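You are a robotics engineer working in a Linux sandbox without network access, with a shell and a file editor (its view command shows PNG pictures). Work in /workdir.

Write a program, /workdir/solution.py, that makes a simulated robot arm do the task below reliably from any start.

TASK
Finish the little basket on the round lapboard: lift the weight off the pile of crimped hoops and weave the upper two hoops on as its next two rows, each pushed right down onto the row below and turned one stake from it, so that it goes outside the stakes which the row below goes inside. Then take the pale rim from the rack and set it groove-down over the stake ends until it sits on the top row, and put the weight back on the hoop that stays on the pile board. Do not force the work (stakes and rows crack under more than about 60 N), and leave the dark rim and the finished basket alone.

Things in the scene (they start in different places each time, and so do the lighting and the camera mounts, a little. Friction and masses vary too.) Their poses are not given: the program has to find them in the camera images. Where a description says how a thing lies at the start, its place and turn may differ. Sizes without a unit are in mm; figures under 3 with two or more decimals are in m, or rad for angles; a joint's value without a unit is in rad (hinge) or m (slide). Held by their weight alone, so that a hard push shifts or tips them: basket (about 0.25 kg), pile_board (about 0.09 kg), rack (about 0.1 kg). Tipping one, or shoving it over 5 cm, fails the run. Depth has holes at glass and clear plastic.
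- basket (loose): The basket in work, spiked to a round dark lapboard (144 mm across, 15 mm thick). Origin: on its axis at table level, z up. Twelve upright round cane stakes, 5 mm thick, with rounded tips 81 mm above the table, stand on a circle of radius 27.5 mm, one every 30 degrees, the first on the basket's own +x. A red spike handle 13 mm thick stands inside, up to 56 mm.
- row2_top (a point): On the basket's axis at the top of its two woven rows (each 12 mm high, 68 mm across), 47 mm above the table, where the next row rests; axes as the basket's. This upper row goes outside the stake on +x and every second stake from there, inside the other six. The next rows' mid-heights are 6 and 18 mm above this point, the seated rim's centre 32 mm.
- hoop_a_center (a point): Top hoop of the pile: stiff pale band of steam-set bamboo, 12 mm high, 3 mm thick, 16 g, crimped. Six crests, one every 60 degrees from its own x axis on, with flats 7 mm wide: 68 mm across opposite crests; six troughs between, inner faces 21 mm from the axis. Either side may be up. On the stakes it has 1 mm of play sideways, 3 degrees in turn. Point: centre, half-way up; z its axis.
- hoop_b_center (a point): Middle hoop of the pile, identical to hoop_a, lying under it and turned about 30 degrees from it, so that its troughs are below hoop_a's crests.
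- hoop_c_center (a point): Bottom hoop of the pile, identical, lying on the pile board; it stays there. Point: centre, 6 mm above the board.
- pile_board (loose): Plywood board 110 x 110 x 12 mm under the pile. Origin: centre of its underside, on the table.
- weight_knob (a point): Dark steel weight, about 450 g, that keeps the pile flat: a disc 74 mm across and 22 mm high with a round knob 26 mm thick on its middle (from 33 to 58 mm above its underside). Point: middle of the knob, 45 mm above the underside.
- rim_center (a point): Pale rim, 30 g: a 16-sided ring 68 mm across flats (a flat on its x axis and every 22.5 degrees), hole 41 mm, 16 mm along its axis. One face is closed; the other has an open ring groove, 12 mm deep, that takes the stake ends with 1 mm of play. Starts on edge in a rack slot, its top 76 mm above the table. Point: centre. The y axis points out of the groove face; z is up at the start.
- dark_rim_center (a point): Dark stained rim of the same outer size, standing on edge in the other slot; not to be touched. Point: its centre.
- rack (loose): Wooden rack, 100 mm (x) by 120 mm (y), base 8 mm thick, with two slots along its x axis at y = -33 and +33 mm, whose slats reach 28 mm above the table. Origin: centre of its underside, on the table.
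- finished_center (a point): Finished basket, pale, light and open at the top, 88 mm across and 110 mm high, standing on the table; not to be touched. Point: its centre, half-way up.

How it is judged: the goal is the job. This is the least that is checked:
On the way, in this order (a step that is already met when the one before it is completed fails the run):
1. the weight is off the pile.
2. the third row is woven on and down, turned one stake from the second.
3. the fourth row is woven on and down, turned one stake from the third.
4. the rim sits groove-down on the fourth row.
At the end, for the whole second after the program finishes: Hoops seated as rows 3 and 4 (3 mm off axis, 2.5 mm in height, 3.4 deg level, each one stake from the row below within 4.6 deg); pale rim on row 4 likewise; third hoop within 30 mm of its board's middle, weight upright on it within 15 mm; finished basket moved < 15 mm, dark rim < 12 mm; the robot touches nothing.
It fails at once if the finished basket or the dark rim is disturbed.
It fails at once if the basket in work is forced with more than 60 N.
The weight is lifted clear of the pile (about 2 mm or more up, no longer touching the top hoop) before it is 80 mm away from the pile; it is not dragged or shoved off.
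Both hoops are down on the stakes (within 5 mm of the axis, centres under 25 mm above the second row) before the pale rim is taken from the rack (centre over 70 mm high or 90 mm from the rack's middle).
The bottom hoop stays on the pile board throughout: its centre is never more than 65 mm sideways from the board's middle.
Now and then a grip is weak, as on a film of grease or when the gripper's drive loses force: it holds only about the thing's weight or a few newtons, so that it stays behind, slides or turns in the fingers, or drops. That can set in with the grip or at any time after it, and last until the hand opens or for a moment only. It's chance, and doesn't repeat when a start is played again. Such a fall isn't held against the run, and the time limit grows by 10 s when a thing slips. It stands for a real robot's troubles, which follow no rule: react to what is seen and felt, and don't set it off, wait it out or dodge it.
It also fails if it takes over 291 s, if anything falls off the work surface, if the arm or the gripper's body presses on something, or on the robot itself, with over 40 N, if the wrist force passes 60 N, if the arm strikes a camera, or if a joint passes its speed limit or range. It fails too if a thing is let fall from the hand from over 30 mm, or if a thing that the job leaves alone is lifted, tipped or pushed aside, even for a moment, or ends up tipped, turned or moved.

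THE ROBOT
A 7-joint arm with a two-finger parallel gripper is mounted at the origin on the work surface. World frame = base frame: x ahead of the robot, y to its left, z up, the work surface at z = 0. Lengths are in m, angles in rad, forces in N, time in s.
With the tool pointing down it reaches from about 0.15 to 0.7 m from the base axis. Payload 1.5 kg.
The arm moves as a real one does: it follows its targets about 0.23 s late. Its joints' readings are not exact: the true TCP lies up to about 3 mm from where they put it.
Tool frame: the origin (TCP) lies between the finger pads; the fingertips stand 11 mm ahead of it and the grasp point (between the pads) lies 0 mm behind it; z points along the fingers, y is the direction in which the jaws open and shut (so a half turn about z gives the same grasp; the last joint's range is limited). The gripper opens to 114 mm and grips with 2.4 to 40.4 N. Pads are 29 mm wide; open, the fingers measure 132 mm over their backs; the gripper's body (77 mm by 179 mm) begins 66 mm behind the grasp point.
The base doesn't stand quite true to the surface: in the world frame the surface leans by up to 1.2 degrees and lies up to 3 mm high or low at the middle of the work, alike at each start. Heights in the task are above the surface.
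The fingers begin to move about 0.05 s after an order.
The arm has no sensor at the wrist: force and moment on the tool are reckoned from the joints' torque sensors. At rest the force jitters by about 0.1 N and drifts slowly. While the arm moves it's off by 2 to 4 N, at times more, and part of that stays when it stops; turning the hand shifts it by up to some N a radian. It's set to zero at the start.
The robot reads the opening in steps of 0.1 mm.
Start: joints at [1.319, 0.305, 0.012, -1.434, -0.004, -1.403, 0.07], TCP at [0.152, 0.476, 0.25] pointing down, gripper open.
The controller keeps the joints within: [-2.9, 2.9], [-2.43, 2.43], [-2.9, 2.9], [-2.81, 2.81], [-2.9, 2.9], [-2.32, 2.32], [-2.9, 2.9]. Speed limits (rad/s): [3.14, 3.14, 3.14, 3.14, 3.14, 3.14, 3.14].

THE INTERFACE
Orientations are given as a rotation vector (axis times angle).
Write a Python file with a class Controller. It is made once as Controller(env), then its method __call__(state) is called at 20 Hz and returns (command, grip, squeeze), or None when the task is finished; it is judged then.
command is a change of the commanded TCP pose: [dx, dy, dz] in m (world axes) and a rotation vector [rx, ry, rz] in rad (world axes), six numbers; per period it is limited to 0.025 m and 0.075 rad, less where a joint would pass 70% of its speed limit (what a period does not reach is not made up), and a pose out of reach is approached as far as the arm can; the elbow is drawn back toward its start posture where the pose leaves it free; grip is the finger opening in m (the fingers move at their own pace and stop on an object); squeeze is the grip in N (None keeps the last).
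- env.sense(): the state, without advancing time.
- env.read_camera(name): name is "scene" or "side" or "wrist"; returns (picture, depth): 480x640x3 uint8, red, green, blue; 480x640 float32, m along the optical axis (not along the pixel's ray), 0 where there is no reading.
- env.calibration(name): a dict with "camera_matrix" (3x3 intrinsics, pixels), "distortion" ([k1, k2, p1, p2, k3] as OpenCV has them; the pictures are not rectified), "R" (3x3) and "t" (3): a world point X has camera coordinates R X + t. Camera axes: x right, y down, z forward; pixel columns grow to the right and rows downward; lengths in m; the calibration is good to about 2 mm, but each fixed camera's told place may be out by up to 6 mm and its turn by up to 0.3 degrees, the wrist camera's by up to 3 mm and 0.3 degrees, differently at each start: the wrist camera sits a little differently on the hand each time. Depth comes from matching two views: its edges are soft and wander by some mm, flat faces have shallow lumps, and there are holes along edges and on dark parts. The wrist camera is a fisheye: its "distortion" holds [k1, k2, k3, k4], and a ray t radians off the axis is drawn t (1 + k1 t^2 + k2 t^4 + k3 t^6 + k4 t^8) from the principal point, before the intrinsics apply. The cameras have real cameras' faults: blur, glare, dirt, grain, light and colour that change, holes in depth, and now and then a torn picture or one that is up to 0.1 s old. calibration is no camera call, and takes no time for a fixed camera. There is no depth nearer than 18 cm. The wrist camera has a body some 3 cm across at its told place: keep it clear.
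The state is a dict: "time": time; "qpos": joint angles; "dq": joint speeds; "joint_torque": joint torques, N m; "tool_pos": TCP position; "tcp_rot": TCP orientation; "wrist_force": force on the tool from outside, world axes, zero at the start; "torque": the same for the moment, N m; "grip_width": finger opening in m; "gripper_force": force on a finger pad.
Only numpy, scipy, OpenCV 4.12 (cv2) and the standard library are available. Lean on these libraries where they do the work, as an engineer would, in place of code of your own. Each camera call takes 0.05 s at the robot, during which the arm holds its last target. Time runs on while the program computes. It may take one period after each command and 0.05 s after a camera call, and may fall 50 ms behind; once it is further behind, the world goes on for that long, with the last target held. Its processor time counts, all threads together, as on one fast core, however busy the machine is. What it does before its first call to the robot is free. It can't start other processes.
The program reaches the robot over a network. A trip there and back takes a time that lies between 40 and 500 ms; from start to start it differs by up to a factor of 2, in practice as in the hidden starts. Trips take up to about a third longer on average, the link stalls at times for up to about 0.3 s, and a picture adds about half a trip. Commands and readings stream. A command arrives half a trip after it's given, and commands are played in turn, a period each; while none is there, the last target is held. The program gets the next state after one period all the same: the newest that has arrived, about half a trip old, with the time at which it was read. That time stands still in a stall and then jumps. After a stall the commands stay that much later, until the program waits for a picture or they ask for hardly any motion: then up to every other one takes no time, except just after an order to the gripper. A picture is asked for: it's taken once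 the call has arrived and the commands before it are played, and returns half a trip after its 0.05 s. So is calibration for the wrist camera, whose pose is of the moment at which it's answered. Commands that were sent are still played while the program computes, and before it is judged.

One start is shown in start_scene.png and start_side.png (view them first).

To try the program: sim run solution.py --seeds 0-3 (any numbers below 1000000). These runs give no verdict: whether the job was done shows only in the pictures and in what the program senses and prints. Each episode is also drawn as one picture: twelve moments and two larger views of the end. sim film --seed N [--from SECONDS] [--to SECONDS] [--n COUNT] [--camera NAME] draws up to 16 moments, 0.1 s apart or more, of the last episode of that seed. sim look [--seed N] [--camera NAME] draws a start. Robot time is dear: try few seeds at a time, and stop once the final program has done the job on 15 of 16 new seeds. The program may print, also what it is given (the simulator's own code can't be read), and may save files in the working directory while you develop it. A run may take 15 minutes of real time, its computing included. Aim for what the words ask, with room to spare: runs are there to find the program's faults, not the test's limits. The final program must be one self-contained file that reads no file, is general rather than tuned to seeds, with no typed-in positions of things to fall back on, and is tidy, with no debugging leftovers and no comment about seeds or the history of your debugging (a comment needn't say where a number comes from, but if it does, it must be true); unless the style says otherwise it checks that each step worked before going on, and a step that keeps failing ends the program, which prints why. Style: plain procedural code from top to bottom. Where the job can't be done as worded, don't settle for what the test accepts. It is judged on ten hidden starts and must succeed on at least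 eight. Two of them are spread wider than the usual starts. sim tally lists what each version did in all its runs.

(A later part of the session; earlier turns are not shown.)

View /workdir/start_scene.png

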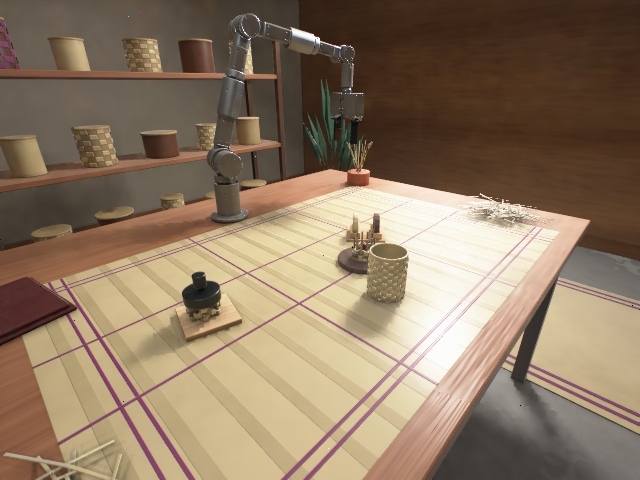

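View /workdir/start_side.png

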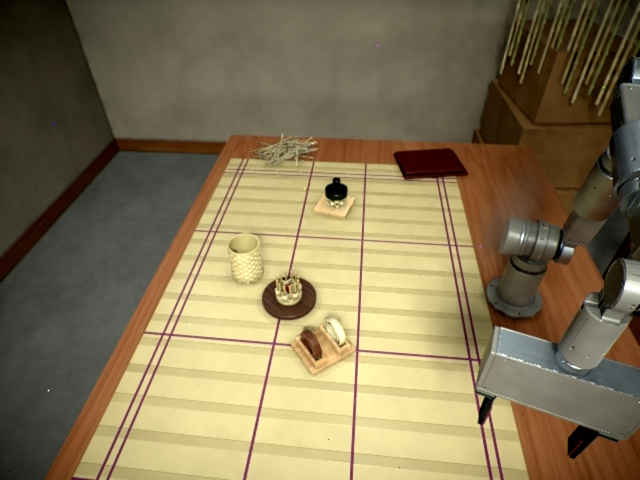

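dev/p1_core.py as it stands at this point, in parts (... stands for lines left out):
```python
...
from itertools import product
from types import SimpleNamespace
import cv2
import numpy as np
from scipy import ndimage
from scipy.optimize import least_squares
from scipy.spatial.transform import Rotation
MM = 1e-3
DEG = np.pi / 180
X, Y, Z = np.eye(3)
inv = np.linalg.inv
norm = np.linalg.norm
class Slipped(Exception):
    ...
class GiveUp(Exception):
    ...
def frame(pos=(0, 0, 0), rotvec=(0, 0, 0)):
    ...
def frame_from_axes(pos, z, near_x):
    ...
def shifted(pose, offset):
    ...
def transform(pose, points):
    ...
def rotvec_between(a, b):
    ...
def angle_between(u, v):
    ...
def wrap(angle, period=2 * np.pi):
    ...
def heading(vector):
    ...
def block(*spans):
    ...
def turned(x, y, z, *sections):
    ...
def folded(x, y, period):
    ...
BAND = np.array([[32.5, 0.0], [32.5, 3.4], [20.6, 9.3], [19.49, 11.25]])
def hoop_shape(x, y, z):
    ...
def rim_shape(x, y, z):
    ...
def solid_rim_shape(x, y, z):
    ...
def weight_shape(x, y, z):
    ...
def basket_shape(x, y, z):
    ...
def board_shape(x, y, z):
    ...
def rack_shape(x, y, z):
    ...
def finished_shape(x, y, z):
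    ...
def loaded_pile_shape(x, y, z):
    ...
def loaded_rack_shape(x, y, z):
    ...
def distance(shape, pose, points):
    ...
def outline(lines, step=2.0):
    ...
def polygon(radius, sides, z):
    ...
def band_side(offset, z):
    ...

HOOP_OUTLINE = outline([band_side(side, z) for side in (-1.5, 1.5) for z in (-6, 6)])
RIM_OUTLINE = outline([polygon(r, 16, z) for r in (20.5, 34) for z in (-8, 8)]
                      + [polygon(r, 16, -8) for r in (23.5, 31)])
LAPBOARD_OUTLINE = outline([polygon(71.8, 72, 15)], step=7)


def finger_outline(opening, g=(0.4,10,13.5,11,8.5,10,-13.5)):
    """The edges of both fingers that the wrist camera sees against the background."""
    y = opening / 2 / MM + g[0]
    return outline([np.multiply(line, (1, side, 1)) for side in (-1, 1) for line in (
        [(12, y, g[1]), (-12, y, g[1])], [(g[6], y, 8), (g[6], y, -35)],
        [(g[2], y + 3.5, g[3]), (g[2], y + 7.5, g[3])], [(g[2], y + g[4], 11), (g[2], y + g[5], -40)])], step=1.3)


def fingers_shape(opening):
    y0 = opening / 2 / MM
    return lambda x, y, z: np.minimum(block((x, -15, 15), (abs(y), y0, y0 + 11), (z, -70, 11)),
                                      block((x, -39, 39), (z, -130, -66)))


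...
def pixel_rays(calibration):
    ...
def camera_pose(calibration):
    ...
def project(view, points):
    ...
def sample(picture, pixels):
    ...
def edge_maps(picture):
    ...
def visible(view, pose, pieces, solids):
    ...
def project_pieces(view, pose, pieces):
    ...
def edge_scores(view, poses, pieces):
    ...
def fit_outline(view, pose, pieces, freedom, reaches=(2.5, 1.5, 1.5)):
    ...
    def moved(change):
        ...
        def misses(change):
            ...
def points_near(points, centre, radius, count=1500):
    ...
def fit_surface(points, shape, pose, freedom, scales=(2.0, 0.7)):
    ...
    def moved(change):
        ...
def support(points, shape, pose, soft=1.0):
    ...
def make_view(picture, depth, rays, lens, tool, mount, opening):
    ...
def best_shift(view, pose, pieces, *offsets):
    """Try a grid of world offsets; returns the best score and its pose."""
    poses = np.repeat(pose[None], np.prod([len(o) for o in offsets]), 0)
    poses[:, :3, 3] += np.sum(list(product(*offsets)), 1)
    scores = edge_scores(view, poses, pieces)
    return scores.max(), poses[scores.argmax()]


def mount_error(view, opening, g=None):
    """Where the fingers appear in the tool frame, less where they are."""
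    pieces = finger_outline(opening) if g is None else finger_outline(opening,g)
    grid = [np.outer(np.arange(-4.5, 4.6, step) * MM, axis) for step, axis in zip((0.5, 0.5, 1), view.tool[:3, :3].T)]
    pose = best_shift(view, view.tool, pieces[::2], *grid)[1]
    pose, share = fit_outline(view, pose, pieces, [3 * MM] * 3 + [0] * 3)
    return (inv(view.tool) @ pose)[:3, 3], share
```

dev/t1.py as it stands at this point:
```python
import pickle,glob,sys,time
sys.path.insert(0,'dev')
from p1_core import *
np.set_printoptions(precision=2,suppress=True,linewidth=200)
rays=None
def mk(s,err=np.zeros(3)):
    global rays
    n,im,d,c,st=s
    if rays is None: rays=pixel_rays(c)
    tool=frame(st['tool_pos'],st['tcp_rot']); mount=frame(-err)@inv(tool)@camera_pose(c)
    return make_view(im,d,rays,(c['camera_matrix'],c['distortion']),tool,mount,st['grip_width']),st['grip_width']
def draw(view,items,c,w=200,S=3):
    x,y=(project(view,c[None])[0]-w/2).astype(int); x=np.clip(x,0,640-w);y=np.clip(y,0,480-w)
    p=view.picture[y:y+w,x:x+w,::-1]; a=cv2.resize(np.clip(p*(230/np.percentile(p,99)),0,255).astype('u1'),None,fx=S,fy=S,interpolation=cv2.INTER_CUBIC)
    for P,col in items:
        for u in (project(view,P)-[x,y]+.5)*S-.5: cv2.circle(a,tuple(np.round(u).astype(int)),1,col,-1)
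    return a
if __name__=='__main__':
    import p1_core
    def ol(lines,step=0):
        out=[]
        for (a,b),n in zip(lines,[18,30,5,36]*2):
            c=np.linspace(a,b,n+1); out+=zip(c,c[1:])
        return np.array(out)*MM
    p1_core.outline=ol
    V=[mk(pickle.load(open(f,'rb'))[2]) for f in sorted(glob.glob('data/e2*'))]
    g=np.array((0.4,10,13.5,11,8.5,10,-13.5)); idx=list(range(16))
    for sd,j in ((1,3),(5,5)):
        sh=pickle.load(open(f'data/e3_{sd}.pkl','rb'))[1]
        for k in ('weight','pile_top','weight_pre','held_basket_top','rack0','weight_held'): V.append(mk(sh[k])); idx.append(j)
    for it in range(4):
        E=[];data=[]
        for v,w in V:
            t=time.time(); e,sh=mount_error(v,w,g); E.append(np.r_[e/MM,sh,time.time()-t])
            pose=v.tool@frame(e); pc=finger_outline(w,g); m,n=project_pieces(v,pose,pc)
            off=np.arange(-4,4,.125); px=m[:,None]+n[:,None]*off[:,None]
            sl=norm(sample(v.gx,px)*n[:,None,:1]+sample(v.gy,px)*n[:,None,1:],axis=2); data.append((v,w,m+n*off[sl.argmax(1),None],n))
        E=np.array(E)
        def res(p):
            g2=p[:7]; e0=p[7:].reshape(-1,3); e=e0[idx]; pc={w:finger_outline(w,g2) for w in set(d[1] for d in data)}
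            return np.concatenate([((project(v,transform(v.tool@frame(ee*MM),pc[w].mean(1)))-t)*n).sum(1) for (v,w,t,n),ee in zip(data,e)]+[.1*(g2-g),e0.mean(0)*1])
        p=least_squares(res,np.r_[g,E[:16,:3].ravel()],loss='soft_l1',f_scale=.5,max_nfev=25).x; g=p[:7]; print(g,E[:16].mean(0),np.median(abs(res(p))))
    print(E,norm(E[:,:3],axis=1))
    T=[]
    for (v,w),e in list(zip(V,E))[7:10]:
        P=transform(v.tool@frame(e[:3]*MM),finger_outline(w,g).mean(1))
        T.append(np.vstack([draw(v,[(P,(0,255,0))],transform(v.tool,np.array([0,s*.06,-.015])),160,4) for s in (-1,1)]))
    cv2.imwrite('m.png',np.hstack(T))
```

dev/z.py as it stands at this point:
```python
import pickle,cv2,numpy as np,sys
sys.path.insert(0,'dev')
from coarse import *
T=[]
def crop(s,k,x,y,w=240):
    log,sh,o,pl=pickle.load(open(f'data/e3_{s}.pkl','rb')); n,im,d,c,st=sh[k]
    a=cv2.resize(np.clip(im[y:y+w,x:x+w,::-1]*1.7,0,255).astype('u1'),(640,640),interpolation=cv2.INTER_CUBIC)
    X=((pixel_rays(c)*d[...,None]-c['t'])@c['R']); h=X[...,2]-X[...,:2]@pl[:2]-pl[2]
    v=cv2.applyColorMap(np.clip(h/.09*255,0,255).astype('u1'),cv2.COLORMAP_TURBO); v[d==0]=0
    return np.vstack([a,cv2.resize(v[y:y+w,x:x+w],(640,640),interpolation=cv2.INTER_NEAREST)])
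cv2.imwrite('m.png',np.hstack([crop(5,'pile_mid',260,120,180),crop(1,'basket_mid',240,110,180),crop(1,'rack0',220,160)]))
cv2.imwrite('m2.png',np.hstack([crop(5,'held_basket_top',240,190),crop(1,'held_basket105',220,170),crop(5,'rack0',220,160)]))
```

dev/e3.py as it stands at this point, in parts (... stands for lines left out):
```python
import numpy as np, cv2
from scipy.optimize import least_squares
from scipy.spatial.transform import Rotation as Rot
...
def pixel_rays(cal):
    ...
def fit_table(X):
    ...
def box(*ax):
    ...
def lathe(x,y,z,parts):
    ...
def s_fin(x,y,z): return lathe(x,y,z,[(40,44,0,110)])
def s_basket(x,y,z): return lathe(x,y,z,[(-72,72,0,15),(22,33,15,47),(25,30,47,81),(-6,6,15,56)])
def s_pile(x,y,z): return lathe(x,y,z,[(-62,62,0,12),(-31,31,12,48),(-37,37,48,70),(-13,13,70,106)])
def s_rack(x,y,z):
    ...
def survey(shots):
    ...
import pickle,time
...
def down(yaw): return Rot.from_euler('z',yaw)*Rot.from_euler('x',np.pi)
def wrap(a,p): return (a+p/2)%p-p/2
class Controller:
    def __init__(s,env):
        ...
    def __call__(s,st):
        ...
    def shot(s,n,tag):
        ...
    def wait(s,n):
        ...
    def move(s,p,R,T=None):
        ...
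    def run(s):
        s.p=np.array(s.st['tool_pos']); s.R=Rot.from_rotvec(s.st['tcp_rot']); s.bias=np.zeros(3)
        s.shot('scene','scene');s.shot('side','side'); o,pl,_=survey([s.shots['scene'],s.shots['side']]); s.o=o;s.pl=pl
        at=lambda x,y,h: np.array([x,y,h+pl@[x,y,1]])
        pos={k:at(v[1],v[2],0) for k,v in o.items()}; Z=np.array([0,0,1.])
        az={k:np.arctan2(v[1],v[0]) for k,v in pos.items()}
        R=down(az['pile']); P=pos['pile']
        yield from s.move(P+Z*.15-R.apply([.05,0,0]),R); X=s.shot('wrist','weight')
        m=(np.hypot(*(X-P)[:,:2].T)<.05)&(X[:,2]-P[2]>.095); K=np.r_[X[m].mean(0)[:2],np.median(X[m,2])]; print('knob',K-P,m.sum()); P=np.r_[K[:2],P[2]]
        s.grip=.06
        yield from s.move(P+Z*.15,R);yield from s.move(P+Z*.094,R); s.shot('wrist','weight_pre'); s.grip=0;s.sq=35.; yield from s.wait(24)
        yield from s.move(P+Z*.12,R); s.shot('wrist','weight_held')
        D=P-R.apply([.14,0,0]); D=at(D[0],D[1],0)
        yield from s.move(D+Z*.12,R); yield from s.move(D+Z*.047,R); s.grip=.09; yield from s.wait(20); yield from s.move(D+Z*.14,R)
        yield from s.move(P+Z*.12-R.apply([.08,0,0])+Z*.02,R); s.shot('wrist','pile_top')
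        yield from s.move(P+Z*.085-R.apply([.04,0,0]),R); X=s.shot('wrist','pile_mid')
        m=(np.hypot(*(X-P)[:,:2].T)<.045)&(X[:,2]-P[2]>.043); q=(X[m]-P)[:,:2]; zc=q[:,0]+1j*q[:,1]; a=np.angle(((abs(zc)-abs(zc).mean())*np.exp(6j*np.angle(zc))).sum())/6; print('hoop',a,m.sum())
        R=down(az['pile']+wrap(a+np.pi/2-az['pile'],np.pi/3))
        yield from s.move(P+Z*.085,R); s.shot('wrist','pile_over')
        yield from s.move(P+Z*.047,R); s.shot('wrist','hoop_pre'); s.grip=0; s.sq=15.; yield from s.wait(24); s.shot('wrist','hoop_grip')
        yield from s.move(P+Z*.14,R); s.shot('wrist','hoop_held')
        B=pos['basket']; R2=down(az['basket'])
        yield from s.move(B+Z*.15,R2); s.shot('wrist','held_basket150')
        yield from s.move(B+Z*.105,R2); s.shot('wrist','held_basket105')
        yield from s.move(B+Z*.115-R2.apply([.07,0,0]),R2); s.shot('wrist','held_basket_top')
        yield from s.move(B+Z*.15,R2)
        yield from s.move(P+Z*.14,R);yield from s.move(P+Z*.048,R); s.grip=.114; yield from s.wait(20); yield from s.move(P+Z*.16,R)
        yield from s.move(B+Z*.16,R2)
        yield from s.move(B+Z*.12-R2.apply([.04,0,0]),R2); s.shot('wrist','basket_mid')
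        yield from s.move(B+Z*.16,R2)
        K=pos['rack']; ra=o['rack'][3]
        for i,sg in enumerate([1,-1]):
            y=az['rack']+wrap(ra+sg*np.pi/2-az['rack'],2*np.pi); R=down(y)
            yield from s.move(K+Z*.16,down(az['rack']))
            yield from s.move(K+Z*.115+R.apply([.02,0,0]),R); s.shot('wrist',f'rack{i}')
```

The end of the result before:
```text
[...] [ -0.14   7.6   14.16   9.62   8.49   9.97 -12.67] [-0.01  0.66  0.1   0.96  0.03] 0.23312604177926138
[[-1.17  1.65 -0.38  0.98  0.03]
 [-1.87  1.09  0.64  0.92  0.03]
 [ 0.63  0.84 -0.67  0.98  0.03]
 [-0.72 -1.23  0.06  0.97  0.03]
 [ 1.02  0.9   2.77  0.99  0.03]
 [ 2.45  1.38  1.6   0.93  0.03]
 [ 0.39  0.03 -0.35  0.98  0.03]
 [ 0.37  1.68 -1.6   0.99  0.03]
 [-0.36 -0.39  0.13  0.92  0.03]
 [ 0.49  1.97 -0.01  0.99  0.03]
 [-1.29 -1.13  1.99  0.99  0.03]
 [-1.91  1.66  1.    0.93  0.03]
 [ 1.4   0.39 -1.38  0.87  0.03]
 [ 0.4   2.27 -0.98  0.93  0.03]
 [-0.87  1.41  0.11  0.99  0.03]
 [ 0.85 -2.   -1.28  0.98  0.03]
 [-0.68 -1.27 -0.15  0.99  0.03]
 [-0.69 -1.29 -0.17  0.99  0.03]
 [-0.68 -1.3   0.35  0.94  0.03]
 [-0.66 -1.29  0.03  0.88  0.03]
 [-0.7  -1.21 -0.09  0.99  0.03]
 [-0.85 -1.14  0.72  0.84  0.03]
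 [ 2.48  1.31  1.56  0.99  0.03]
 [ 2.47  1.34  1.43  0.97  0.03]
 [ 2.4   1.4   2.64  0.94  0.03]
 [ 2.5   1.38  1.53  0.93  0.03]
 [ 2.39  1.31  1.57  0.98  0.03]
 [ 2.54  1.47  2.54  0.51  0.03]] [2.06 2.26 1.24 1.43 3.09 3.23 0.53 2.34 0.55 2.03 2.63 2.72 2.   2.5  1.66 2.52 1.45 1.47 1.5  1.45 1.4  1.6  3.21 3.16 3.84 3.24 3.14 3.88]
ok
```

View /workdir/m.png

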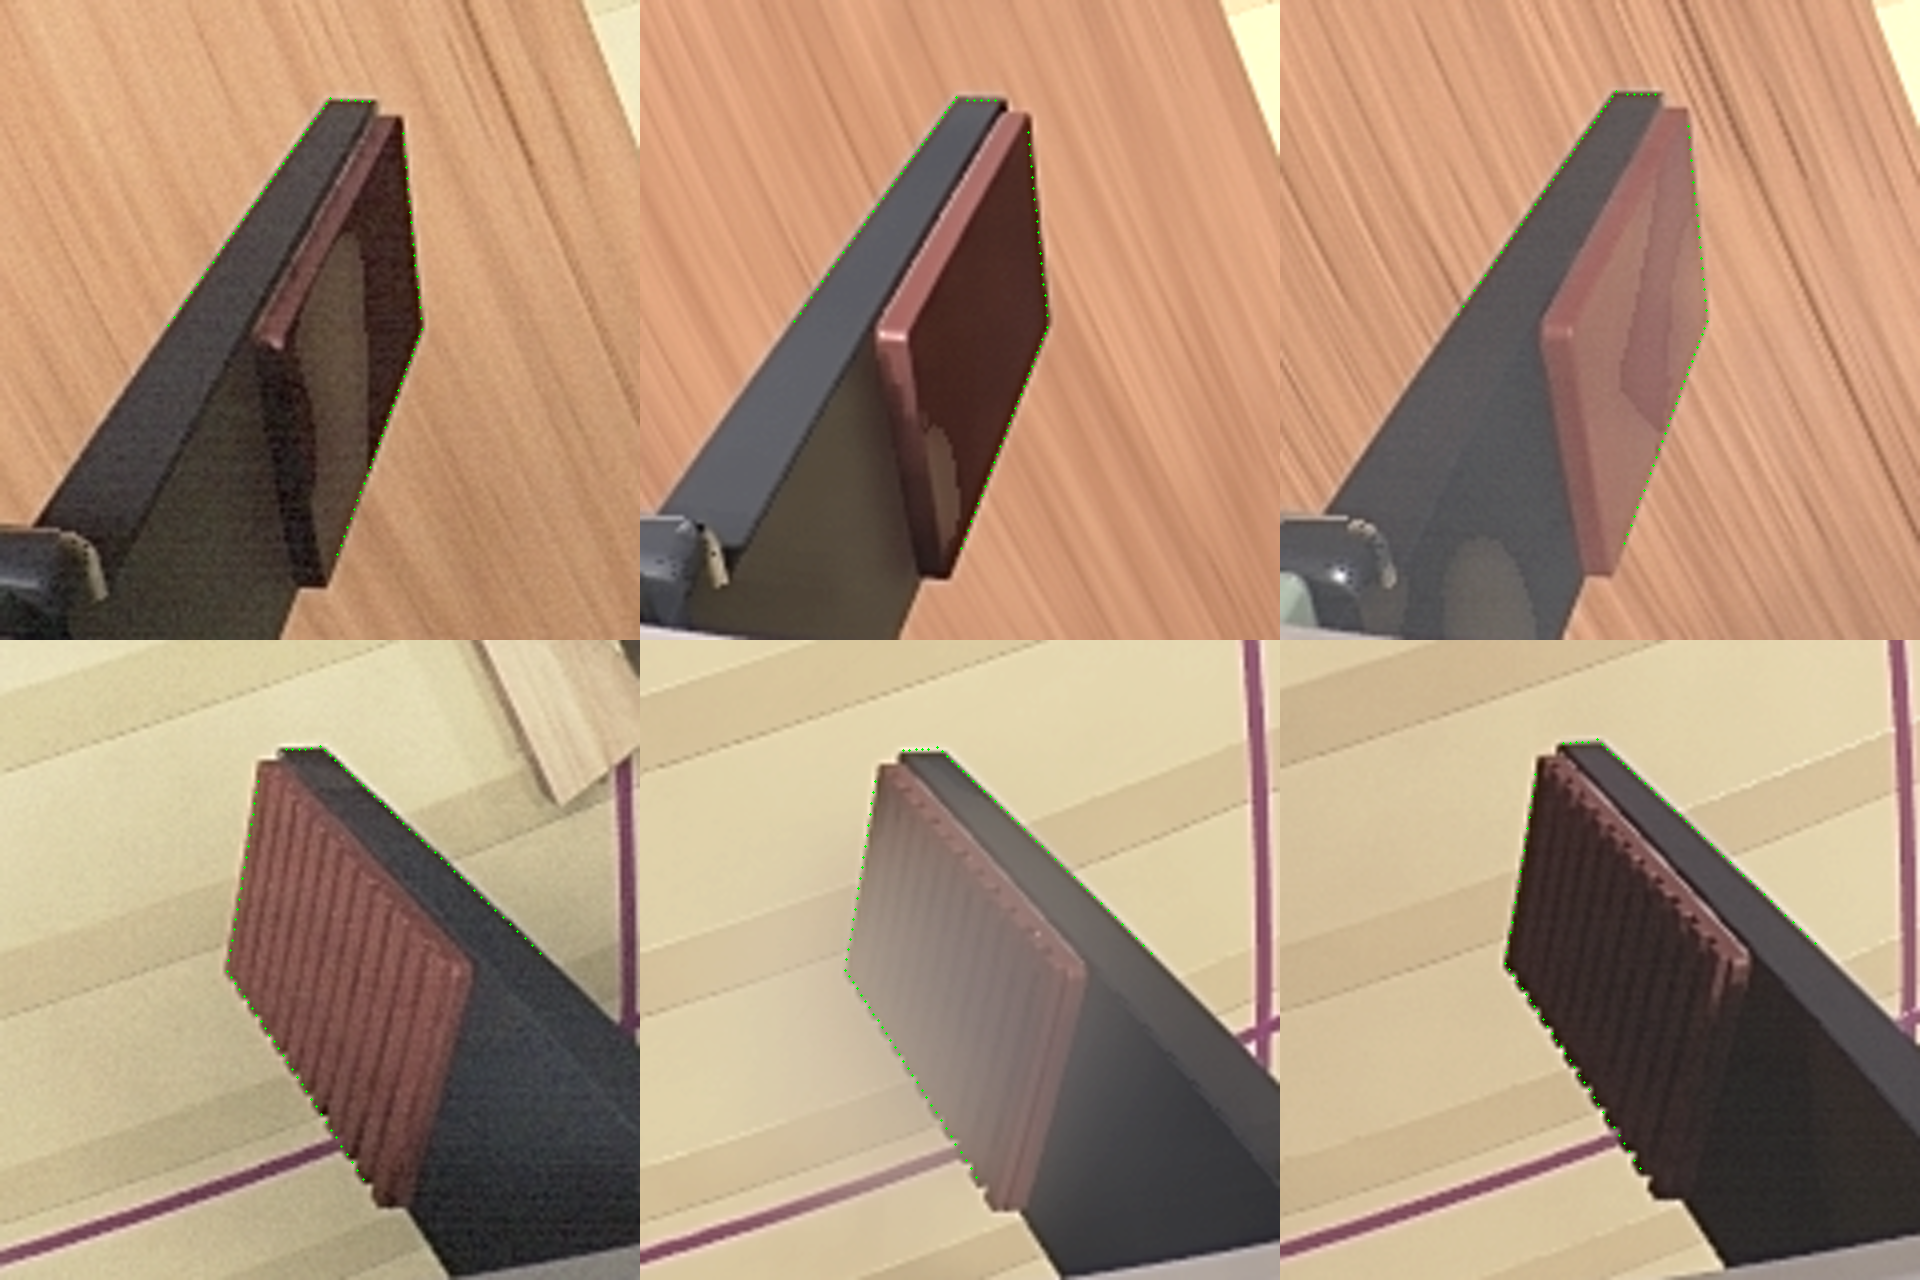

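```bash
cd /workdir; python3 - <<'E'
s=open('dev/p1_core.py').read()
a=s.index('def finger_outline'); b=s.index('def fingers_shape')
s=s[:a]+'''def finger_outline(opening):
    """The edges of both fingers that the wrist camera sees against the background."""
    y = opening / 2 / MM - 0.14
    lines = [[(12, y, 8.4), (-12, y, 8.4)], [(-12.5, y, 8), (-12.5, y, -35)],
             [(14.4, y + 3.5, 10.4), (14.4, y + 7.5, 10.4)], [(14.4, y + 8.5, 10), (14.4, y + 10, -40)]]
    return outline([np.multiply(line, (1, side, 1)) for side in (-1, 1) for line in lines], step=1.3)


'''+s[b:]
s=s.replace("def mount_error(view, opening, g=None)","def mount_error(view, opening)").replace(" if g is None else finger_outline(opening,g)","")
open('dev/p1_core.py','w').write(s)
E
cat > dev/t2.py <<'E'
from t1 import *
import p1_core
T=[]
def show(tag,P,ref,*a): 
    L=inv(ref)@P; print(f'{tag:28s}',L[:3,3]/MM,Rotation.from_matrix(L[:3,:3]).as_rotvec()/DEG,np.array(a))
for sd in (1,5):
    log,sh,o,pl=pickle.load(open(f'data/e3_{sd}.pkl','rb'))
    err,_=mount_error(*mk(sh['weight'])); up=np.r_[-pl[:2],1]
    at=lambda k,h: frame_from_axes([o[k][1],o[k][2],pl@[o[k][1],o[k][2],1]+h],up,[np.cos(o[k][3]),np.sin(o[k][3]),0])
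    for k in ('weight','weight_pre'):
        v,w=mk(sh[k],err); ref=at('pile',.093); p=points_near(v.points,ref[:3,3],.06); P,n=fit_surface(p,weight_shape,ref,[.01]*3+[.1,.1,0],(4,2,.7)); show(k,P,ref,n)
    for k in ('pile_top','pile_mid','pile_over'):
        v,w=mk(sh[k],err); ref=at('pile',.042); p=v.points[(v.points-ref[:3,3])@up>-.004]; p=points_near(p,ref[:3,3],.05)
        t=time.time();P,n=max((fit_surface(p,hoop_shape,ref@frame(rotvec=Z*a*DEG),[.01]*3+[.1,.1,.3]) for a in (0,20,40)),key=lambda r:r[1]); show(k,P,ref,n,len(p),time.time()-t)
        pc=visible(v,P,HOOP_OUTLINE[HOOP_OUTLINE[:,0,2]>0],[(hoop_shape,P),v.fingers]); P2,s=fit_outline(v,P,pc,[.002]*3+[.03]*3); show('  edges',P2,ref,s)
        if k=='pile_mid': T.append(draw(v,[(transform(P2,pc.mean(1)),(0,255,0))],P[:3,3],160,4))
    for k in ('basket_mid','held_basket_top','held_basket150','held_basket105'):
        v,w=mk(sh[k],err); ref=at('basket',0); p=v.points[(v.points-ref[:3,3])@up>.025]; p=points_near(p,ref[:3,3]+.04*up,.058)
        t=time.time();P,n=max((fit_surface(p,basket_shape,ref@frame(rotvec=Z*a*DEG),[.01]*3+[0,0,.3],(4,2,.7)) for a in range(0,60,15)),key=lambda r:r[1]); show(k,P,ref,n,len(p),time.time()-t)
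        pc=visible(v,P,LAPBOARD_OUTLINE,[(basket_shape,P),v.fingers]); m=transform(P,pc.mean(1)); pc=pc[((m-P[:3,3])*(v.camera[:3,3]-m))[:,:2].sum(1)<0]
        P2,s=fit_outline(v,P,pc,[.002]*3+[0]*3,(4,2,1.5)); show('  edges',P2,ref,s)
        if k=='basket_mid': T.append(draw(v,[(transform(P2,pc.mean(1)),(0,255,0)),(p[abs(distance(basket_shape,P,p))>1.5],(0,0,255))],P[:3,3]+.02*up,320,2))
    for k in ('hoop_grip','hoop_held','held_basket_top','held_basket150','held_basket105'):
        v,w=mk(sh[k],err); ref=v.tool@frame_from_axes([0,0,.005],-Z,Y); t=time.time(); c=[]
        for a in range(-32,33,4):
            P=ref@frame(rotvec=X*a*DEG); pc=visible(v,P,HOOP_OUTLINE[::2],[(hoop_shape,P),v.fingers])
            ray=P[:3,3]-v.camera[:3,3]; ray/=norm(ray); ray-=v.tool[:3,1]*(ray@v.tool[:3,1])
            c.append(best_shift(v,P,pc,np.outer(np.arange(-12,12,.6)*MM,v.tool[:3,0]),np.outer(np.arange(-12,12.1,2)*MM,ray)))
        s0,P=max(c,key=lambda r:r[0]); pc=visible(v,P,HOOP_OUTLINE,[(hoop_shape,P),v.fingers])
        P2,s=fit_outline(v,P,pc,[.001,.002,.002,.05,.01,.01]); show(k,P2,ref,s0,s,time.time()-t)
        if k=='held_basket_top': T.append(draw(v,[(transform(P2,pc.mean(1)),(0,255,0))],P[:3,3],160,4))
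    for k in ('rack0','rack1'):
        v,w=mk(sh[k],err); ref=at('rack',0); p=v.points[(v.points-ref[:3,3])@up>.004]; p=points_near(p,ref[:3,3]+.03*up,.09,2500)
        P,n=fit_surface(p,loaded_rack_shape,ref,[.01]*3+[0,0,.3],(4,2,.7)); show(k,P,ref,n,len(p))
        for sy in (-1,1):
          for sg in (-1,1):
            R0=P@frame_from_axes([0,sy*.033,.042],sg*Y,X); q=v.points[(v.points-ref[:3,3])@up>.032]; q=points_near(q,R0[:3,3],.042)
            R1,n=fit_surface(q,rim_shape,R0,[.003]*3+[.1,.1,.1]); show(f'  rim {sy} {sg}',R1,ref@frame_from_axes([0,sy*.033,.042],sg*Y,X),n,len(q),np.median(sample(v.picture,project(v,q)).mean(1)))
cv2.imwrite('m.png',np.vstack([np.hstack(T[:3]),np.hstack(T[3:])]))
E
python3 dev/t2.py
```

View /workdir/m.png

```text
weight                       [-1.96  1.03 -0.88] [ 0.19  0.23 -0.  ] [1221.3]
weight_pre                   [-1.42  0.49 -1.68] [ 0.17  0.04 -0.  ] [1301.9]
pile_top                     [-2.34  0.88 -1.42] [ 0.26 -0.03  7.41] [1278.45 1500.      0.09]
  edges                      [-2.4   0.72 -1.38] [0.13 0.95 7.98] [0.76]
pile_mid                     [-2.37  0.68 -1.3 ] [ 0.19 -0.13  7.24] [1328.17 1500.      0.09]
  edges                      [-2.28  0.49 -1.23] [ 0.03 -0.5   7.67] [0.73]
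pile_over                    [-2.44  0.69 -1.09] [0.18 0.36 7.89] [1337.55 1500.      0.09]
  edges                      [-2.32  0.65 -1.13] [-0.28 -0.33  7.77] [0.78]
basket_mid                   [-3.96  9.04 -0.85] [-0.   -0.   39.25] [1276.19 1500.      0.28]
  edges                      [-4.42  9.05 -3.48] [-0.   -0.   39.25] [0.88]
held_basket_top              [-3.82  8.82 -0.93] [ 0.   -0.   39.05] [1253.33 1500.      0.28]
  edges                      [-4.36  8.9  -3.67] [ 0.   -0.   39.05] [0.76]
held_basket150               [-2.5   4.48 10.59] [ 0.    0.   21.92] [ 848.9  1500.      0.31]
  edges                      [-1.85  6.33  9.42] [ 0.    0.   21.92] [0.49]
held_basket105               [-3.98  8.85 -1.04] [-0.    0.   39.11] [1310.47 1500.      0.38]
  edges                      [-4.78  8.98 -3.85] [-0.    0.   39.11] [0.74]
hoop_grip                    [ 0.05 -0.4  -1.26] [-0.22  1.17  0.27] [0.63 0.76 0.07]
hoop_held                    [-0.15  0.11  0.39] [-0.43  2.01  0.05] [0.58 0.7  0.08]
held_basket_top              [ 0.07 -0.2  -0.62] [-1.85  0.22  0.55] [0.63 0.72 0.07]
held_basket150               [-0.16 -0.11 -0.41] [-0.3   1.56  0.05] [0.64 0.77 0.07]
held_basket105               [-0.02 -0.07 -0.48] [-0.83  0.64  0.33] [0.66 0.76 0.07]
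rack0                        [ 0.66  6.82 -0.16] [-0.   -0.   -0.76] [2026.27 2500.  ]
  rim -1 -1                  [ 0.09 -0.11 -7.21] [ 0.2  -0.74 -0.43] [1287.86 1500.     70.33]
  rim -1 1                   [0.11 0.15 7.01] [-0.3   0.62  0.27] [1225.79 1500.     70.33]
  rim 1 -1                   [ 0.91 -0.01 -7.51] [ 0.52 -1.05 -4.47] [1152.8  1500.     37.67]
  rim 1 1                    [ 0.93 -0.    7.41] [0.35 0.83 5.13] [1301.45 1500.     37.67]
rack1                        [0.17 7.48 0.88] [ 0.   -0.   -0.71] [2064.97 2500.  ]
  rim -1 -1                  [-0.3   0.85 -6.97] [-0.32 -0.77 -0.08] [1329.56 1500.     74.67]
  rim -1 1                   [-0.3  -0.84  6.87] [-0.43  0.78 -0.03] [1175.61 1500.     74.67]
  rim 1 -1                   [ 0.5   1.19 -7.24] [ 0.04 -0.48 -2.04] [1262.8  1500.     44.33]
  rim 1 1                    [ 0.53 -1.14  7.17] [ 0.34  0.61 -0.18] [1040.86 1500.     44.33]
weight                       [0.51 0.84 0.69] [ 0.22  0.01 -0.  ] [1239.52]
weight_pre                   [ 1.25  1.01 -0.45] [-0.07  0.42 -0.  ] [1299.31]
pile_top                     [-1.08  1.89 -0.31] [ 0.21  0.21 29.23] [1288.47 1500.      0.09]
  edges                      [-1.    1.82 -0.24] [ 1.24  0.96 29.55] [0.77]
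pile_mid                     [-0.91  1.63 -0.23] [ 0.03  0.02 29.08] [1315.26 1500.      0.09]
  edges                      [-0.85  1.64 -1.22] [ 0.37  0.03 29.46] [0.77]
pile_over                    [-1.16  2.3  -0.17] [ 0.04 -0.06 29.43] [1340.88 1500.      0.09]
  edges                      [-1.03  2.15 -0.78] [-0.12  0.12 29.71] [0.8]
basket_mid                   [-1.71  8.53 -0.07] [ 0.   -0.   43.65] [1272.93 1500.      0.27]
  edges                      [-2.35  8.27 -3.49] [ 0.   -0.   43.65] [0.94]
held_basket_top              [-1.73  8.08 -0.03] [ 0.   -0.   43.22] [1242.16 1500.      0.33]
  edges                      [-2.27  7.93 -3.56] [ 0.   -0.   43.22] [0.92]
held_basket150               [-0.04  3.37  2.36] [ 0.    0.   55.72] [ 860.78 1500.      0.27]
  edges                      [2.11 4.79 8.16] [ 0.    0.   55.72] [0.31]
held_basket105               [ 2.41  4.31 10.94] [ 0.    0.   27.68] [ 815.02 1500.      0.28]
  edges                      [0.91 5.4  7.96] [ 0.    0.   27.68] [0.5]
hoop_grip                    [ 0.11 -2.41  0.1 ] [-0.15  0.16 -0.08] [0.65 0.73 0.08]
hoop_held                    [ 0.22 -2.37 -6.15] [-0.96 -0.21 -0.16] [0.61 0.77 0.07]
held_basket_top              [ 0.09 -2.38 -6.03] [-1.51 -0.67  0.1 ] [0.64 0.86 0.08]
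held_basket150               [-0.08 -2.   -5.14] [ 0.06  0.9  -0.41] [0.7  0.77 0.08]
held_basket105               [-0.01 -2.07 -5.43] [-0.05  0.32 -0.13] [0.73 0.76 0.07]
rack0                        [-0.12 -5.99  2.04] [-0.   -0.   -0.91] [1974.07 2500.  ]
  rim -1 -1                  [-1.29  2.    5.15] [ 0.7  -0.16  2.3 ] [1056.64 1500.     40.33]
  rim -1 1                   [-1.28 -2.04 -5.25] [1.   0.19 0.91] [1274.52 1500.     40.33]
  rim 1 -1                   [0.91 1.93 5.66] [ 0.12 -0.21 -0.01] [1170.61 1500.     89.67]
  rim 1 1                    [ 0.89 -1.94 -5.74] [-0.03  0.24  0.03] [1323.94 1500.     89.67]
rack1                        [-1.08 -6.3   1.13] [ 0.   -0.   -0.92] [1970.02 2500.  ]
  rim -1 -1                  [-2.16  1.18  6.69] [ 0.22 -0.07  6.73] [1278.88 1500.     34.67]
  rim -1 1                   [-2.18 -1.16 -6.82] [-0.21  0.15 -6.68] [1146.02 1500.     34.67]
  rim 1 -1                   [0.07 0.91 6.73] [ 0.16 -0.29  0.64] [1228.41 1500.     84.67]
  rim 1 1                    [ 0.08 -0.94 -7.02] [-0.58  0.07 -0.91] [1285.61 1500.     84.67]
```

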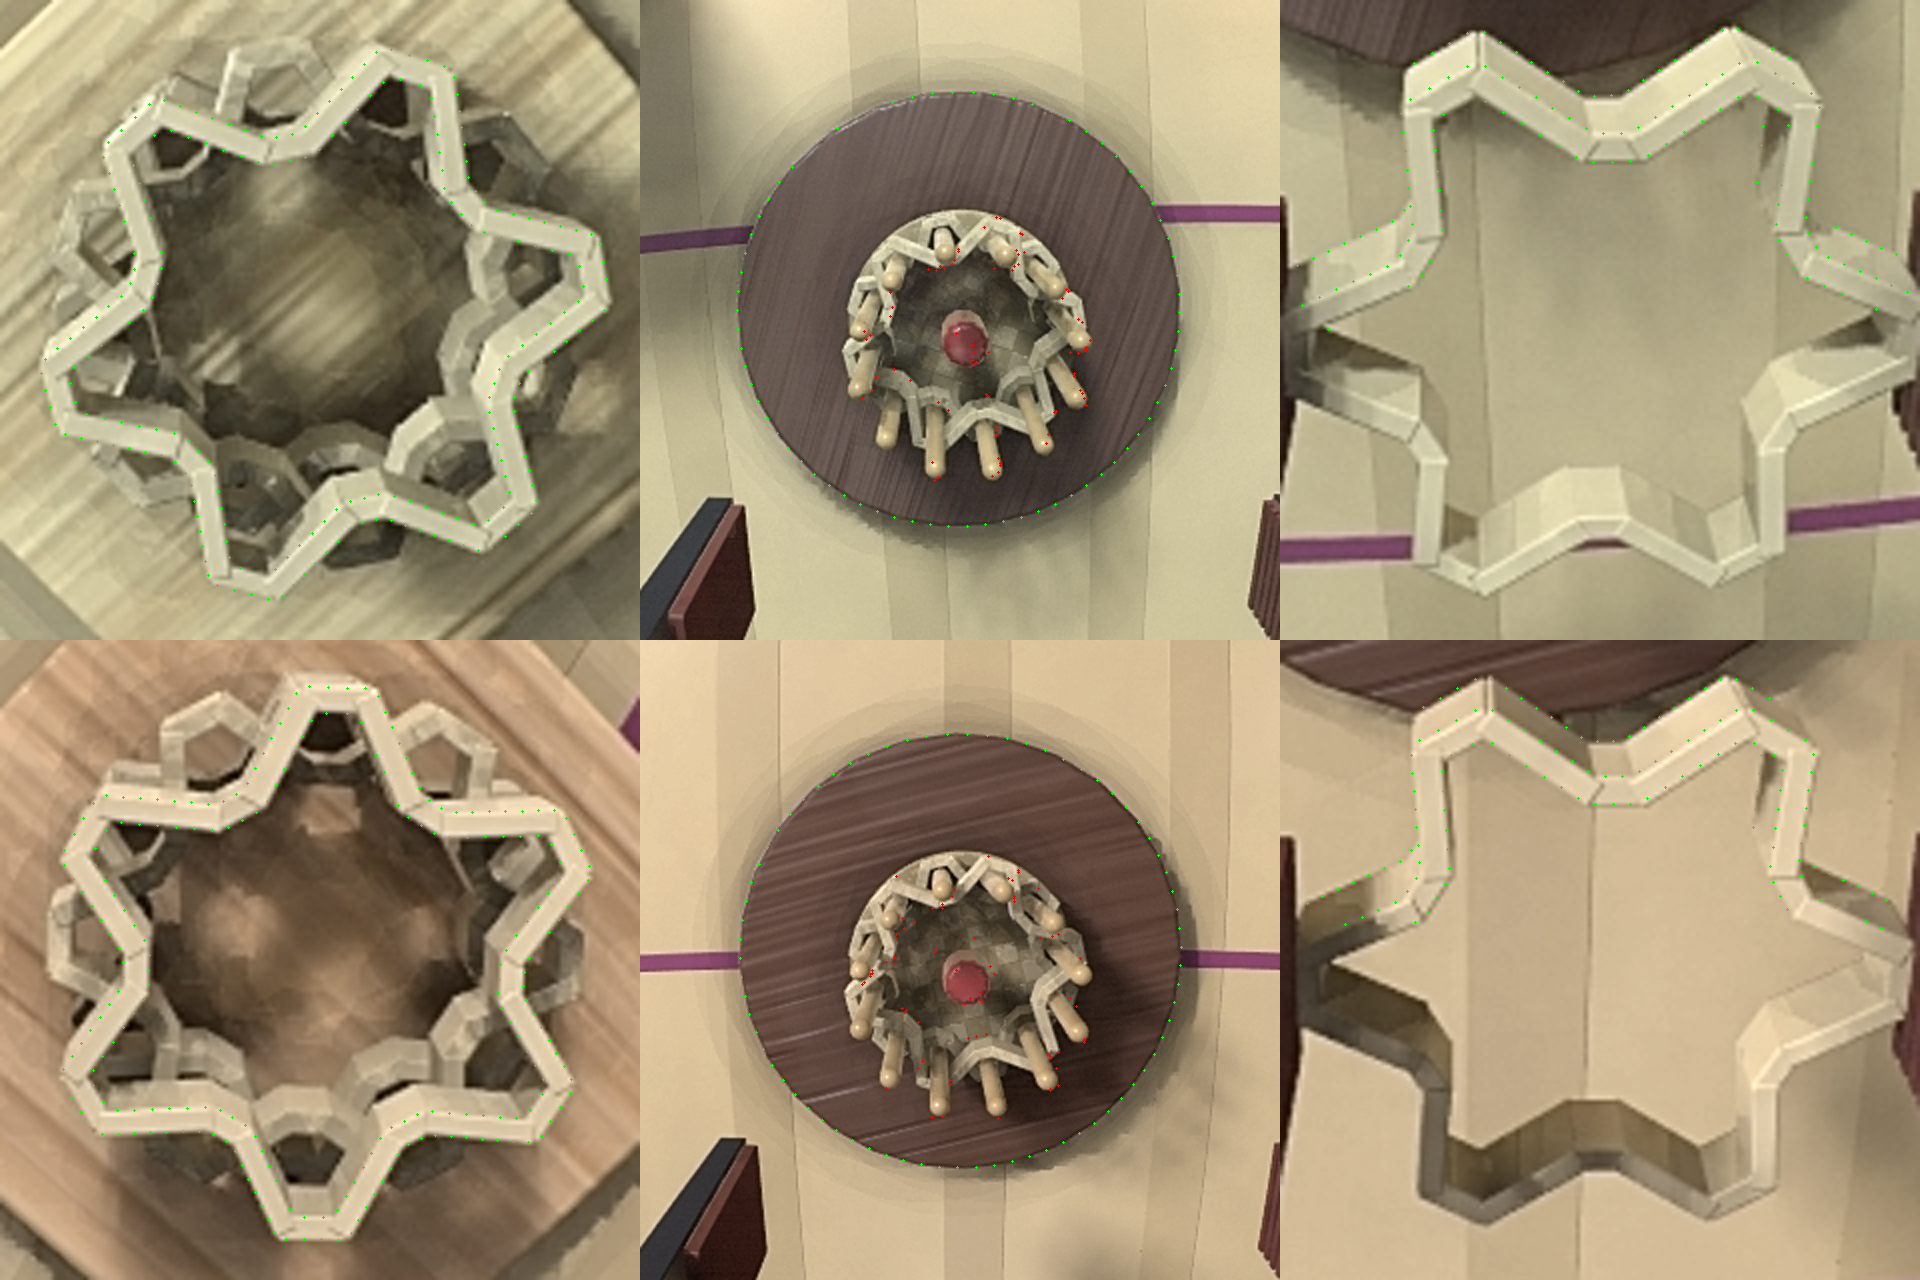

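```bash
cd /workdir; sed -i 's/block((x, -39, 39), (z, -130, -66))/block((x, -39, 39), (z, -130, -104))/' dev/p1_core.py
cat > dev/t3.py <<'E'
from t1 import *
import p1_core as C
def setg(g):
    c,s=np.cos(30*DEG),np.sin(30*DEG)
    C.BAND[:]=[[g[0],0],[g[0],g[1]],[g[2]*c+g[3]*s,g[2]*s-g[3]*c],[g[2]*c,g[2]*s]]
    out=[]
    for side in (-g[4],g[4]):
        L=C.band_side(side,6)
        for a,b in zip(L,L[1:]):
            cc=np.linspace(a,b,6); out+=list(zip(cc,cc[1:]))[1:-1]
    return np.array(out)*MM
D=[]
for sd in (1,5):
    log,sh,o,pl=pickle.load(open(f'data/e3_{sd}.pkl','rb'))
    err,_=mount_error(*mk(sh['weight'])); up=np.r_[-pl[:2],1]
    ref=frame_from_axes([o['pile'][1],o['pile'][2],pl@[o['pile'][1],o['pile'][2],1]+.042],up,X)
    for k in ('pile_top','pile_mid','pile_over'):
        v,w=mk(sh[k],err); p=v.points[(v.points-ref[:3,3])@up>-.004]; p=points_near(p,ref[:3,3],.05)
        P,n=max((fit_surface(p,hoop_shape,ref@frame(rotvec=Z*a*DEG),[.01]*3+[.1,.1,.3]) for a in (0,20,40)),key=lambda r:r[1]); D.append((v,P,p))
g=np.array([32.5,3.4,22.5,2.25,1.5])
for it in range(4):
    pc=setg(g); data=[]
    for v,P,p in D:
        P=fit_outline(v,P,pc,[.001,.001,0,0,0,.01])[0]; m,n=project_pieces(v,P,pc); off=np.arange(-2,2,.125); px=m[:,None]+n[:,None]*off[:,None]
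        sl=norm(sample(v.gx,px)*n[:,None,:1]+sample(v.gy,px)*n[:,None,1:],axis=2); data.append((v,P,m+n*off[sl.argmax(1),None],n,sl.max(1)/(sl.max(1)+.05)))
    def res(g):
        pc=setg(g).mean(1); return np.concatenate([((project(v,transform(P,pc))-t)*n).sum(1)*w for v,P,t,n,w in data])
    g=least_squares(res,g,loss='cauchy',f_scale=.3).x; print(g,np.median(abs(res(g))),C.BAND.ravel())
pc=setg(g)
cv2.imwrite('m.png',np.hstack([draw(v,[(transform(P,pc.mean(1)),(0,0,255))],P[:3,3],150,6) for v,P,*_ in (data[1],data[4])]))
E
python3 dev/t3.py; python3 dev/t2.py | grep -E "^h" | grep -v "1500"
```

```text
[32.38  3.47 22.47  2.52  1.63] 0.25083211690579177 [32.38  0.   32.38  3.47 20.72  9.05 19.46 11.24]
[32.39  3.47 22.47  2.53  1.65] 0.2554054703577315 [32.39  0.   32.39  3.47 20.72  9.05 19.46 11.23]
[32.38  3.46 22.47  2.54  1.66] 0.2323769906316671 [32.38  0.   32.38  3.46 20.73  9.04 19.46 11.23]
[32.39  3.47 22.46  2.54  1.66] 0.2309591353043723 [32.39  0.   32.39  3.47 20.72  9.03 19.45 11.23]
hoop_grip                    [-0.01 -0.33 -0.95] [-0.51  1.    0.24] [0.64 0.76 0.13]
hoop_held                    [-0.08 -0.37 -0.92] [-0.43  1.08  0.06] [0.6  0.75 0.13]
held_basket_top              [ 0.01 -0.45 -1.5 ] [-1.36  0.57  0.35] [0.57 0.64 0.13]
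held_basket150               [-0.02 -0.39 -1.12] [-0.33  0.63  0.18] [0.59 0.64 0.14]
held_basket105               [-0.04 -0.22 -0.95] [-0.71  0.93  0.25] [0.63 0.71 0.14]
hoop_grip                    [ 0.13 -2.61 -0.57] [-0.06  0.65 -0.14] [0.67 0.79 0.12]
hoop_held                    [ 0.33 -2.74 -7.22] [-0.71 -0.53 -0.15] [0.56 0.71 0.13]
held_basket_top              [ 0.14 -2.82 -7.44] [-1.13 -0.03  0.04] [0.64 0.81 0.13]
held_basket150               [ 0.21 -2.68 -7.16] [-0.38 -0.1  -0.05] [0.66 0.7  0.14]
held_basket105               [ 0.11 -2.6  -6.96] [-0.26  0.06 -0.04] [0.68 0.79 0.12]
```

```bash
cd /workdir; sed -i 's/^BAND = .*/BAND = np.array([[32.5, 0.0], [32.5, 3.5], [20.74, 9.08], [19.49, 11.25]])/' dev/p1_core.py
cat > dev/t4.py <<'E'
from t1 import *
T=[]
for sd in (1,5):
    log,sh,o,pl=pickle.load(open(f'data/e3_{sd}.pkl','rb'))
    if sd==5:
      for s,p,R in log:
        if 22.9<s['time']<25.6 and int(s['time']*20)%2: print(round(s['time'],2),round(s['grip_width']*1e3,2),round(s['gripper_force'],1),s['tool_pos'][2].round(4),s['dq'].round(3))
    err,_=mount_error(*mk(sh['weight'])); up=np.r_[-pl[:2],1]
    ref=frame_from_axes([o['rack'][1],o['rack'][2],pl@[o['rack'][1],o['rack'][2],1]],up,[np.cos(o['rack'][3]),np.sin(o['rack'][3]),0])
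    im=np.zeros((800,1400,3),'u1')
    for k in ('rack0','rack1'):
        v,w=mk(sh[k],err); p=v.points[(v.points-ref[:3,3])@up>.004]; q=points_near(p,ref[:3,3]+.03*up,.09,2500)
        P,n=fit_surface(q,loaded_rack_shape,ref,[.01]*3+[0,0,.3],(4,2,.7)); L=transform(inv(P),points_near(p,ref[:3,3],.09,99999))/MM
        col=cv2.applyColorMap(np.clip(L[:,2]*3,0,255).astype('u1')[:,None],cv2.COLORMAP_TURBO)[:,0]
        m=(abs(L[:,:2])<69).all(1); a=m&(L[:,2]<31); im[(L[a,0]*5+400).astype(int),(L[a,1]*5+350).astype(int)]=col[a]; im[(600-L[m,2]*5).astype(int),(L[m,1]*5+1050).astype(int)]=col[m]
    for g in range(-60,61,10): im[::6,350+g*5]=150; im[400+g*5,:700:6]=150; im[::6,1050+g*5]=150
    T.append(cv2.dilate(im,np.ones((2,2))))
cv2.imwrite('m.png',np.vstack(T))
E
python3 dev/t4.py
```

View /workdir/m.png

```text
23.18 89.99 0.0 0.0462 [ 0.  0. -0. -0.  0. -0. -0.]
23.28 89.99 0.0 0.0461 [ 0.  0. -0.  0.  0. -0. -0.]
23.38 85.44 0.0 0.0461 [ 0.  0. -0. -0.  0. -0. -0.]
23.48 74.09 0.0 0.0461 [ 0.01  0.   -0.01 -0.    0.   -0.   -0.  ]
23.58 67.73 15.0 0.0461 [ 0.01  0.   -0.01 -0.    0.    0.   -0.  ]
23.68 67.73 15.0 0.0461 [ 0.01  0.   -0.01 -0.    0.01  0.   -0.  ]
23.78 67.73 15.0 0.0461 [ 0.01  0.   -0.01  0.    0.01  0.   -0.01]
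23.88 67.73 15.0 0.0461 [ 0.01  0.   -0.01  0.    0.01  0.   -0.  ]
23.98 67.73 15.0 0.0461 [ 0.01  0.   -0.01  0.    0.01 -0.   -0.01]
24.07 67.73 15.0 0.0461 [ 0.01  0.   -0.01  0.    0.01 -0.   -0.  ]
24.18 67.73 15.0 0.0461 [ 0.01  0.   -0.01  0.    0.01 -0.   -0.01]
24.28 67.73 15.0 0.0461 [ 0.01  0.   -0.01  0.    0.   -0.   -0.  ]
24.78 67.73 15.0 0.0463 [ 0. -0. -0.  0.  0. -0. -0.]
24.89 67.73 15.0 0.0463 [ 0.  0. -0.  0.  0. -0.  0.]
24.99 67.73 15.0 0.0467 [ 0.    0.   -0.01  0.03  0.   -0.07  0.  ]
25.09 67.73 15.0 0.051 [ 0.01 -0.14 -0.01  0.1  -0.   -0.27 -0.  ]
25.19 67.95 2.2 0.0637 [ 0.01 -0.23 -0.01  0.18 -0.   -0.39 -0.  ]
25.29 67.42 15.0 0.0815 [ 0.01 -0.27 -0.01  0.24 -0.01 -0.5  -0.01]
25.38 67.31 15.0 0.0993 [ 0.01 -0.26 -0.01  0.25 -0.01 -0.49  0.01]
25.49 67.31 15.0 0.1177 [ 0.   -0.18 -0.    0.19 -0.01 -0.35  0.01]
25.58 67.31 15.0 0.1276 [ 0.   -0.1  -0.    0.11 -0.01 -0.21  0.01]
```

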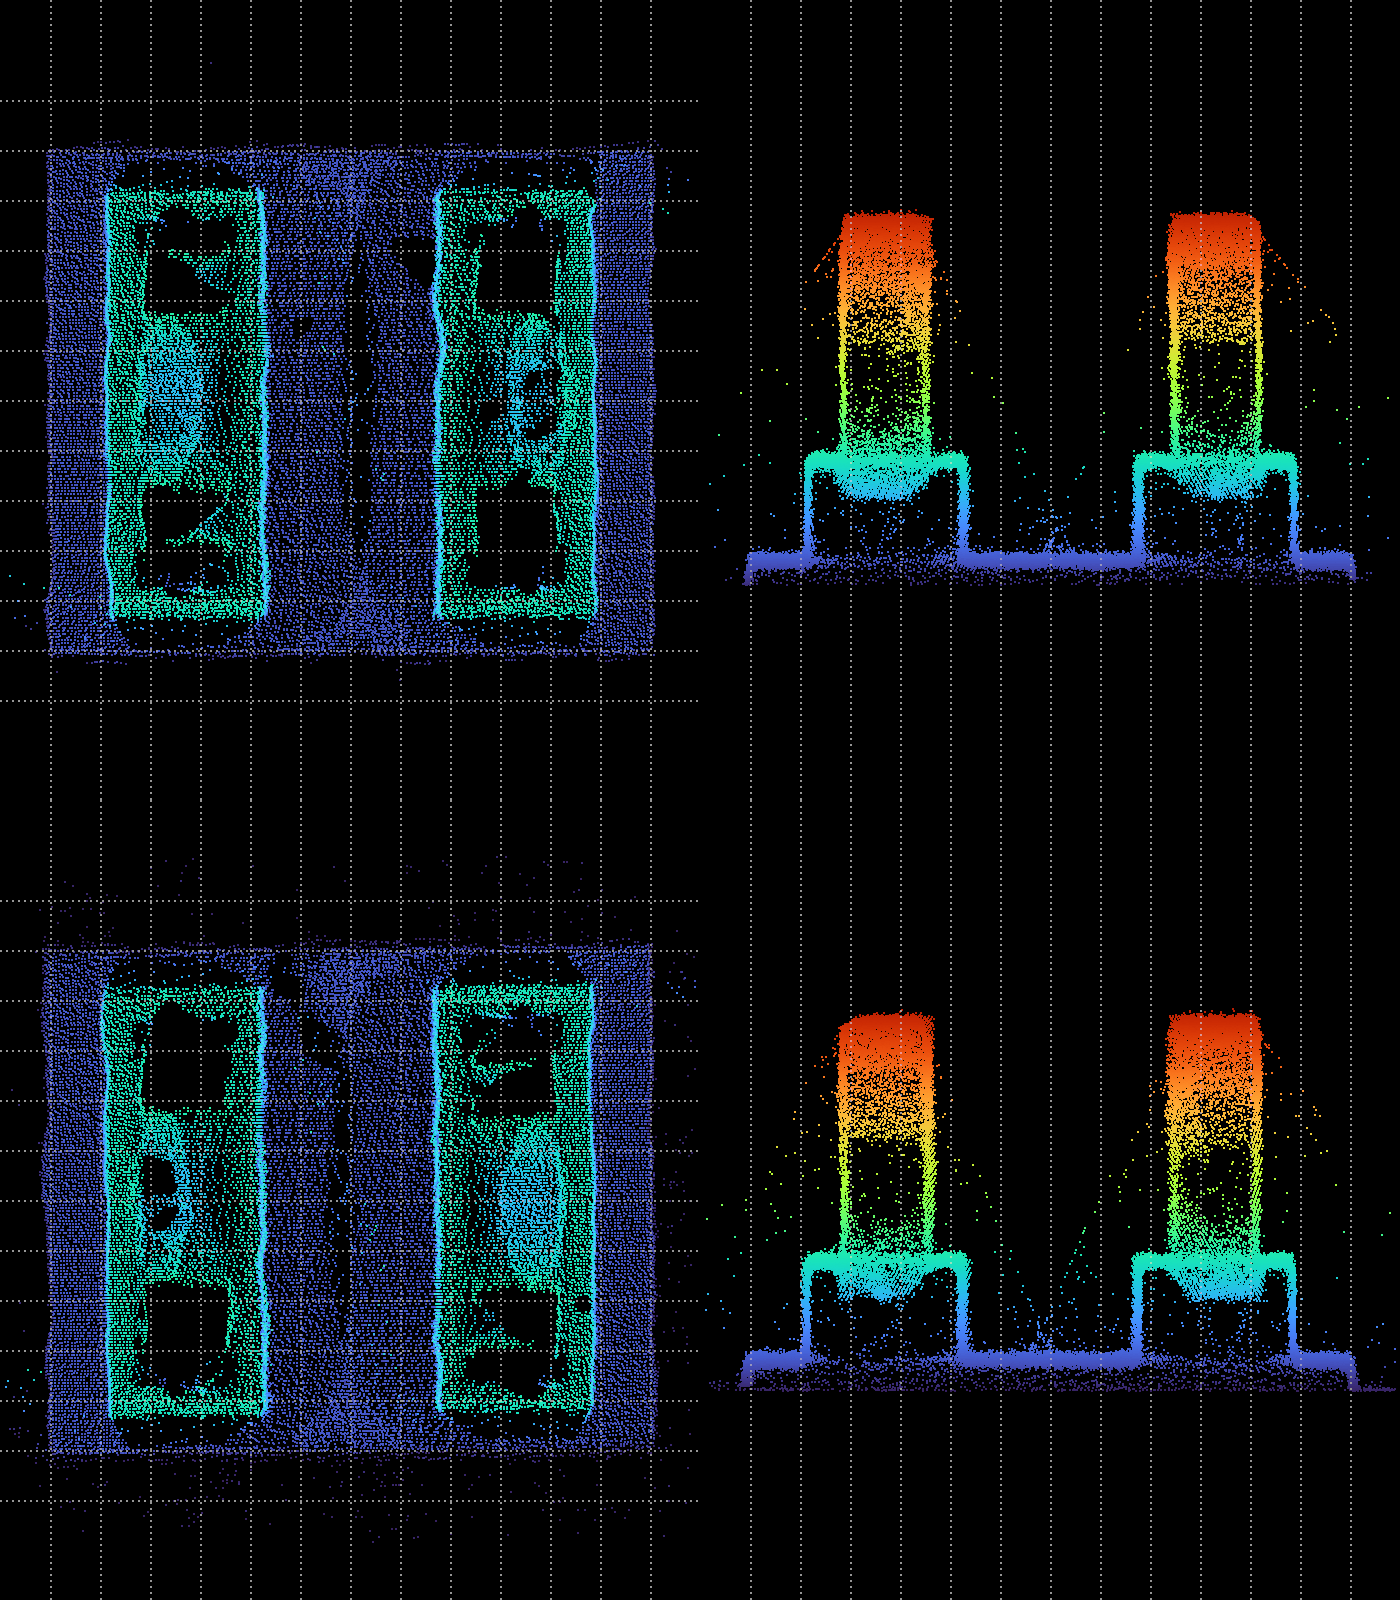

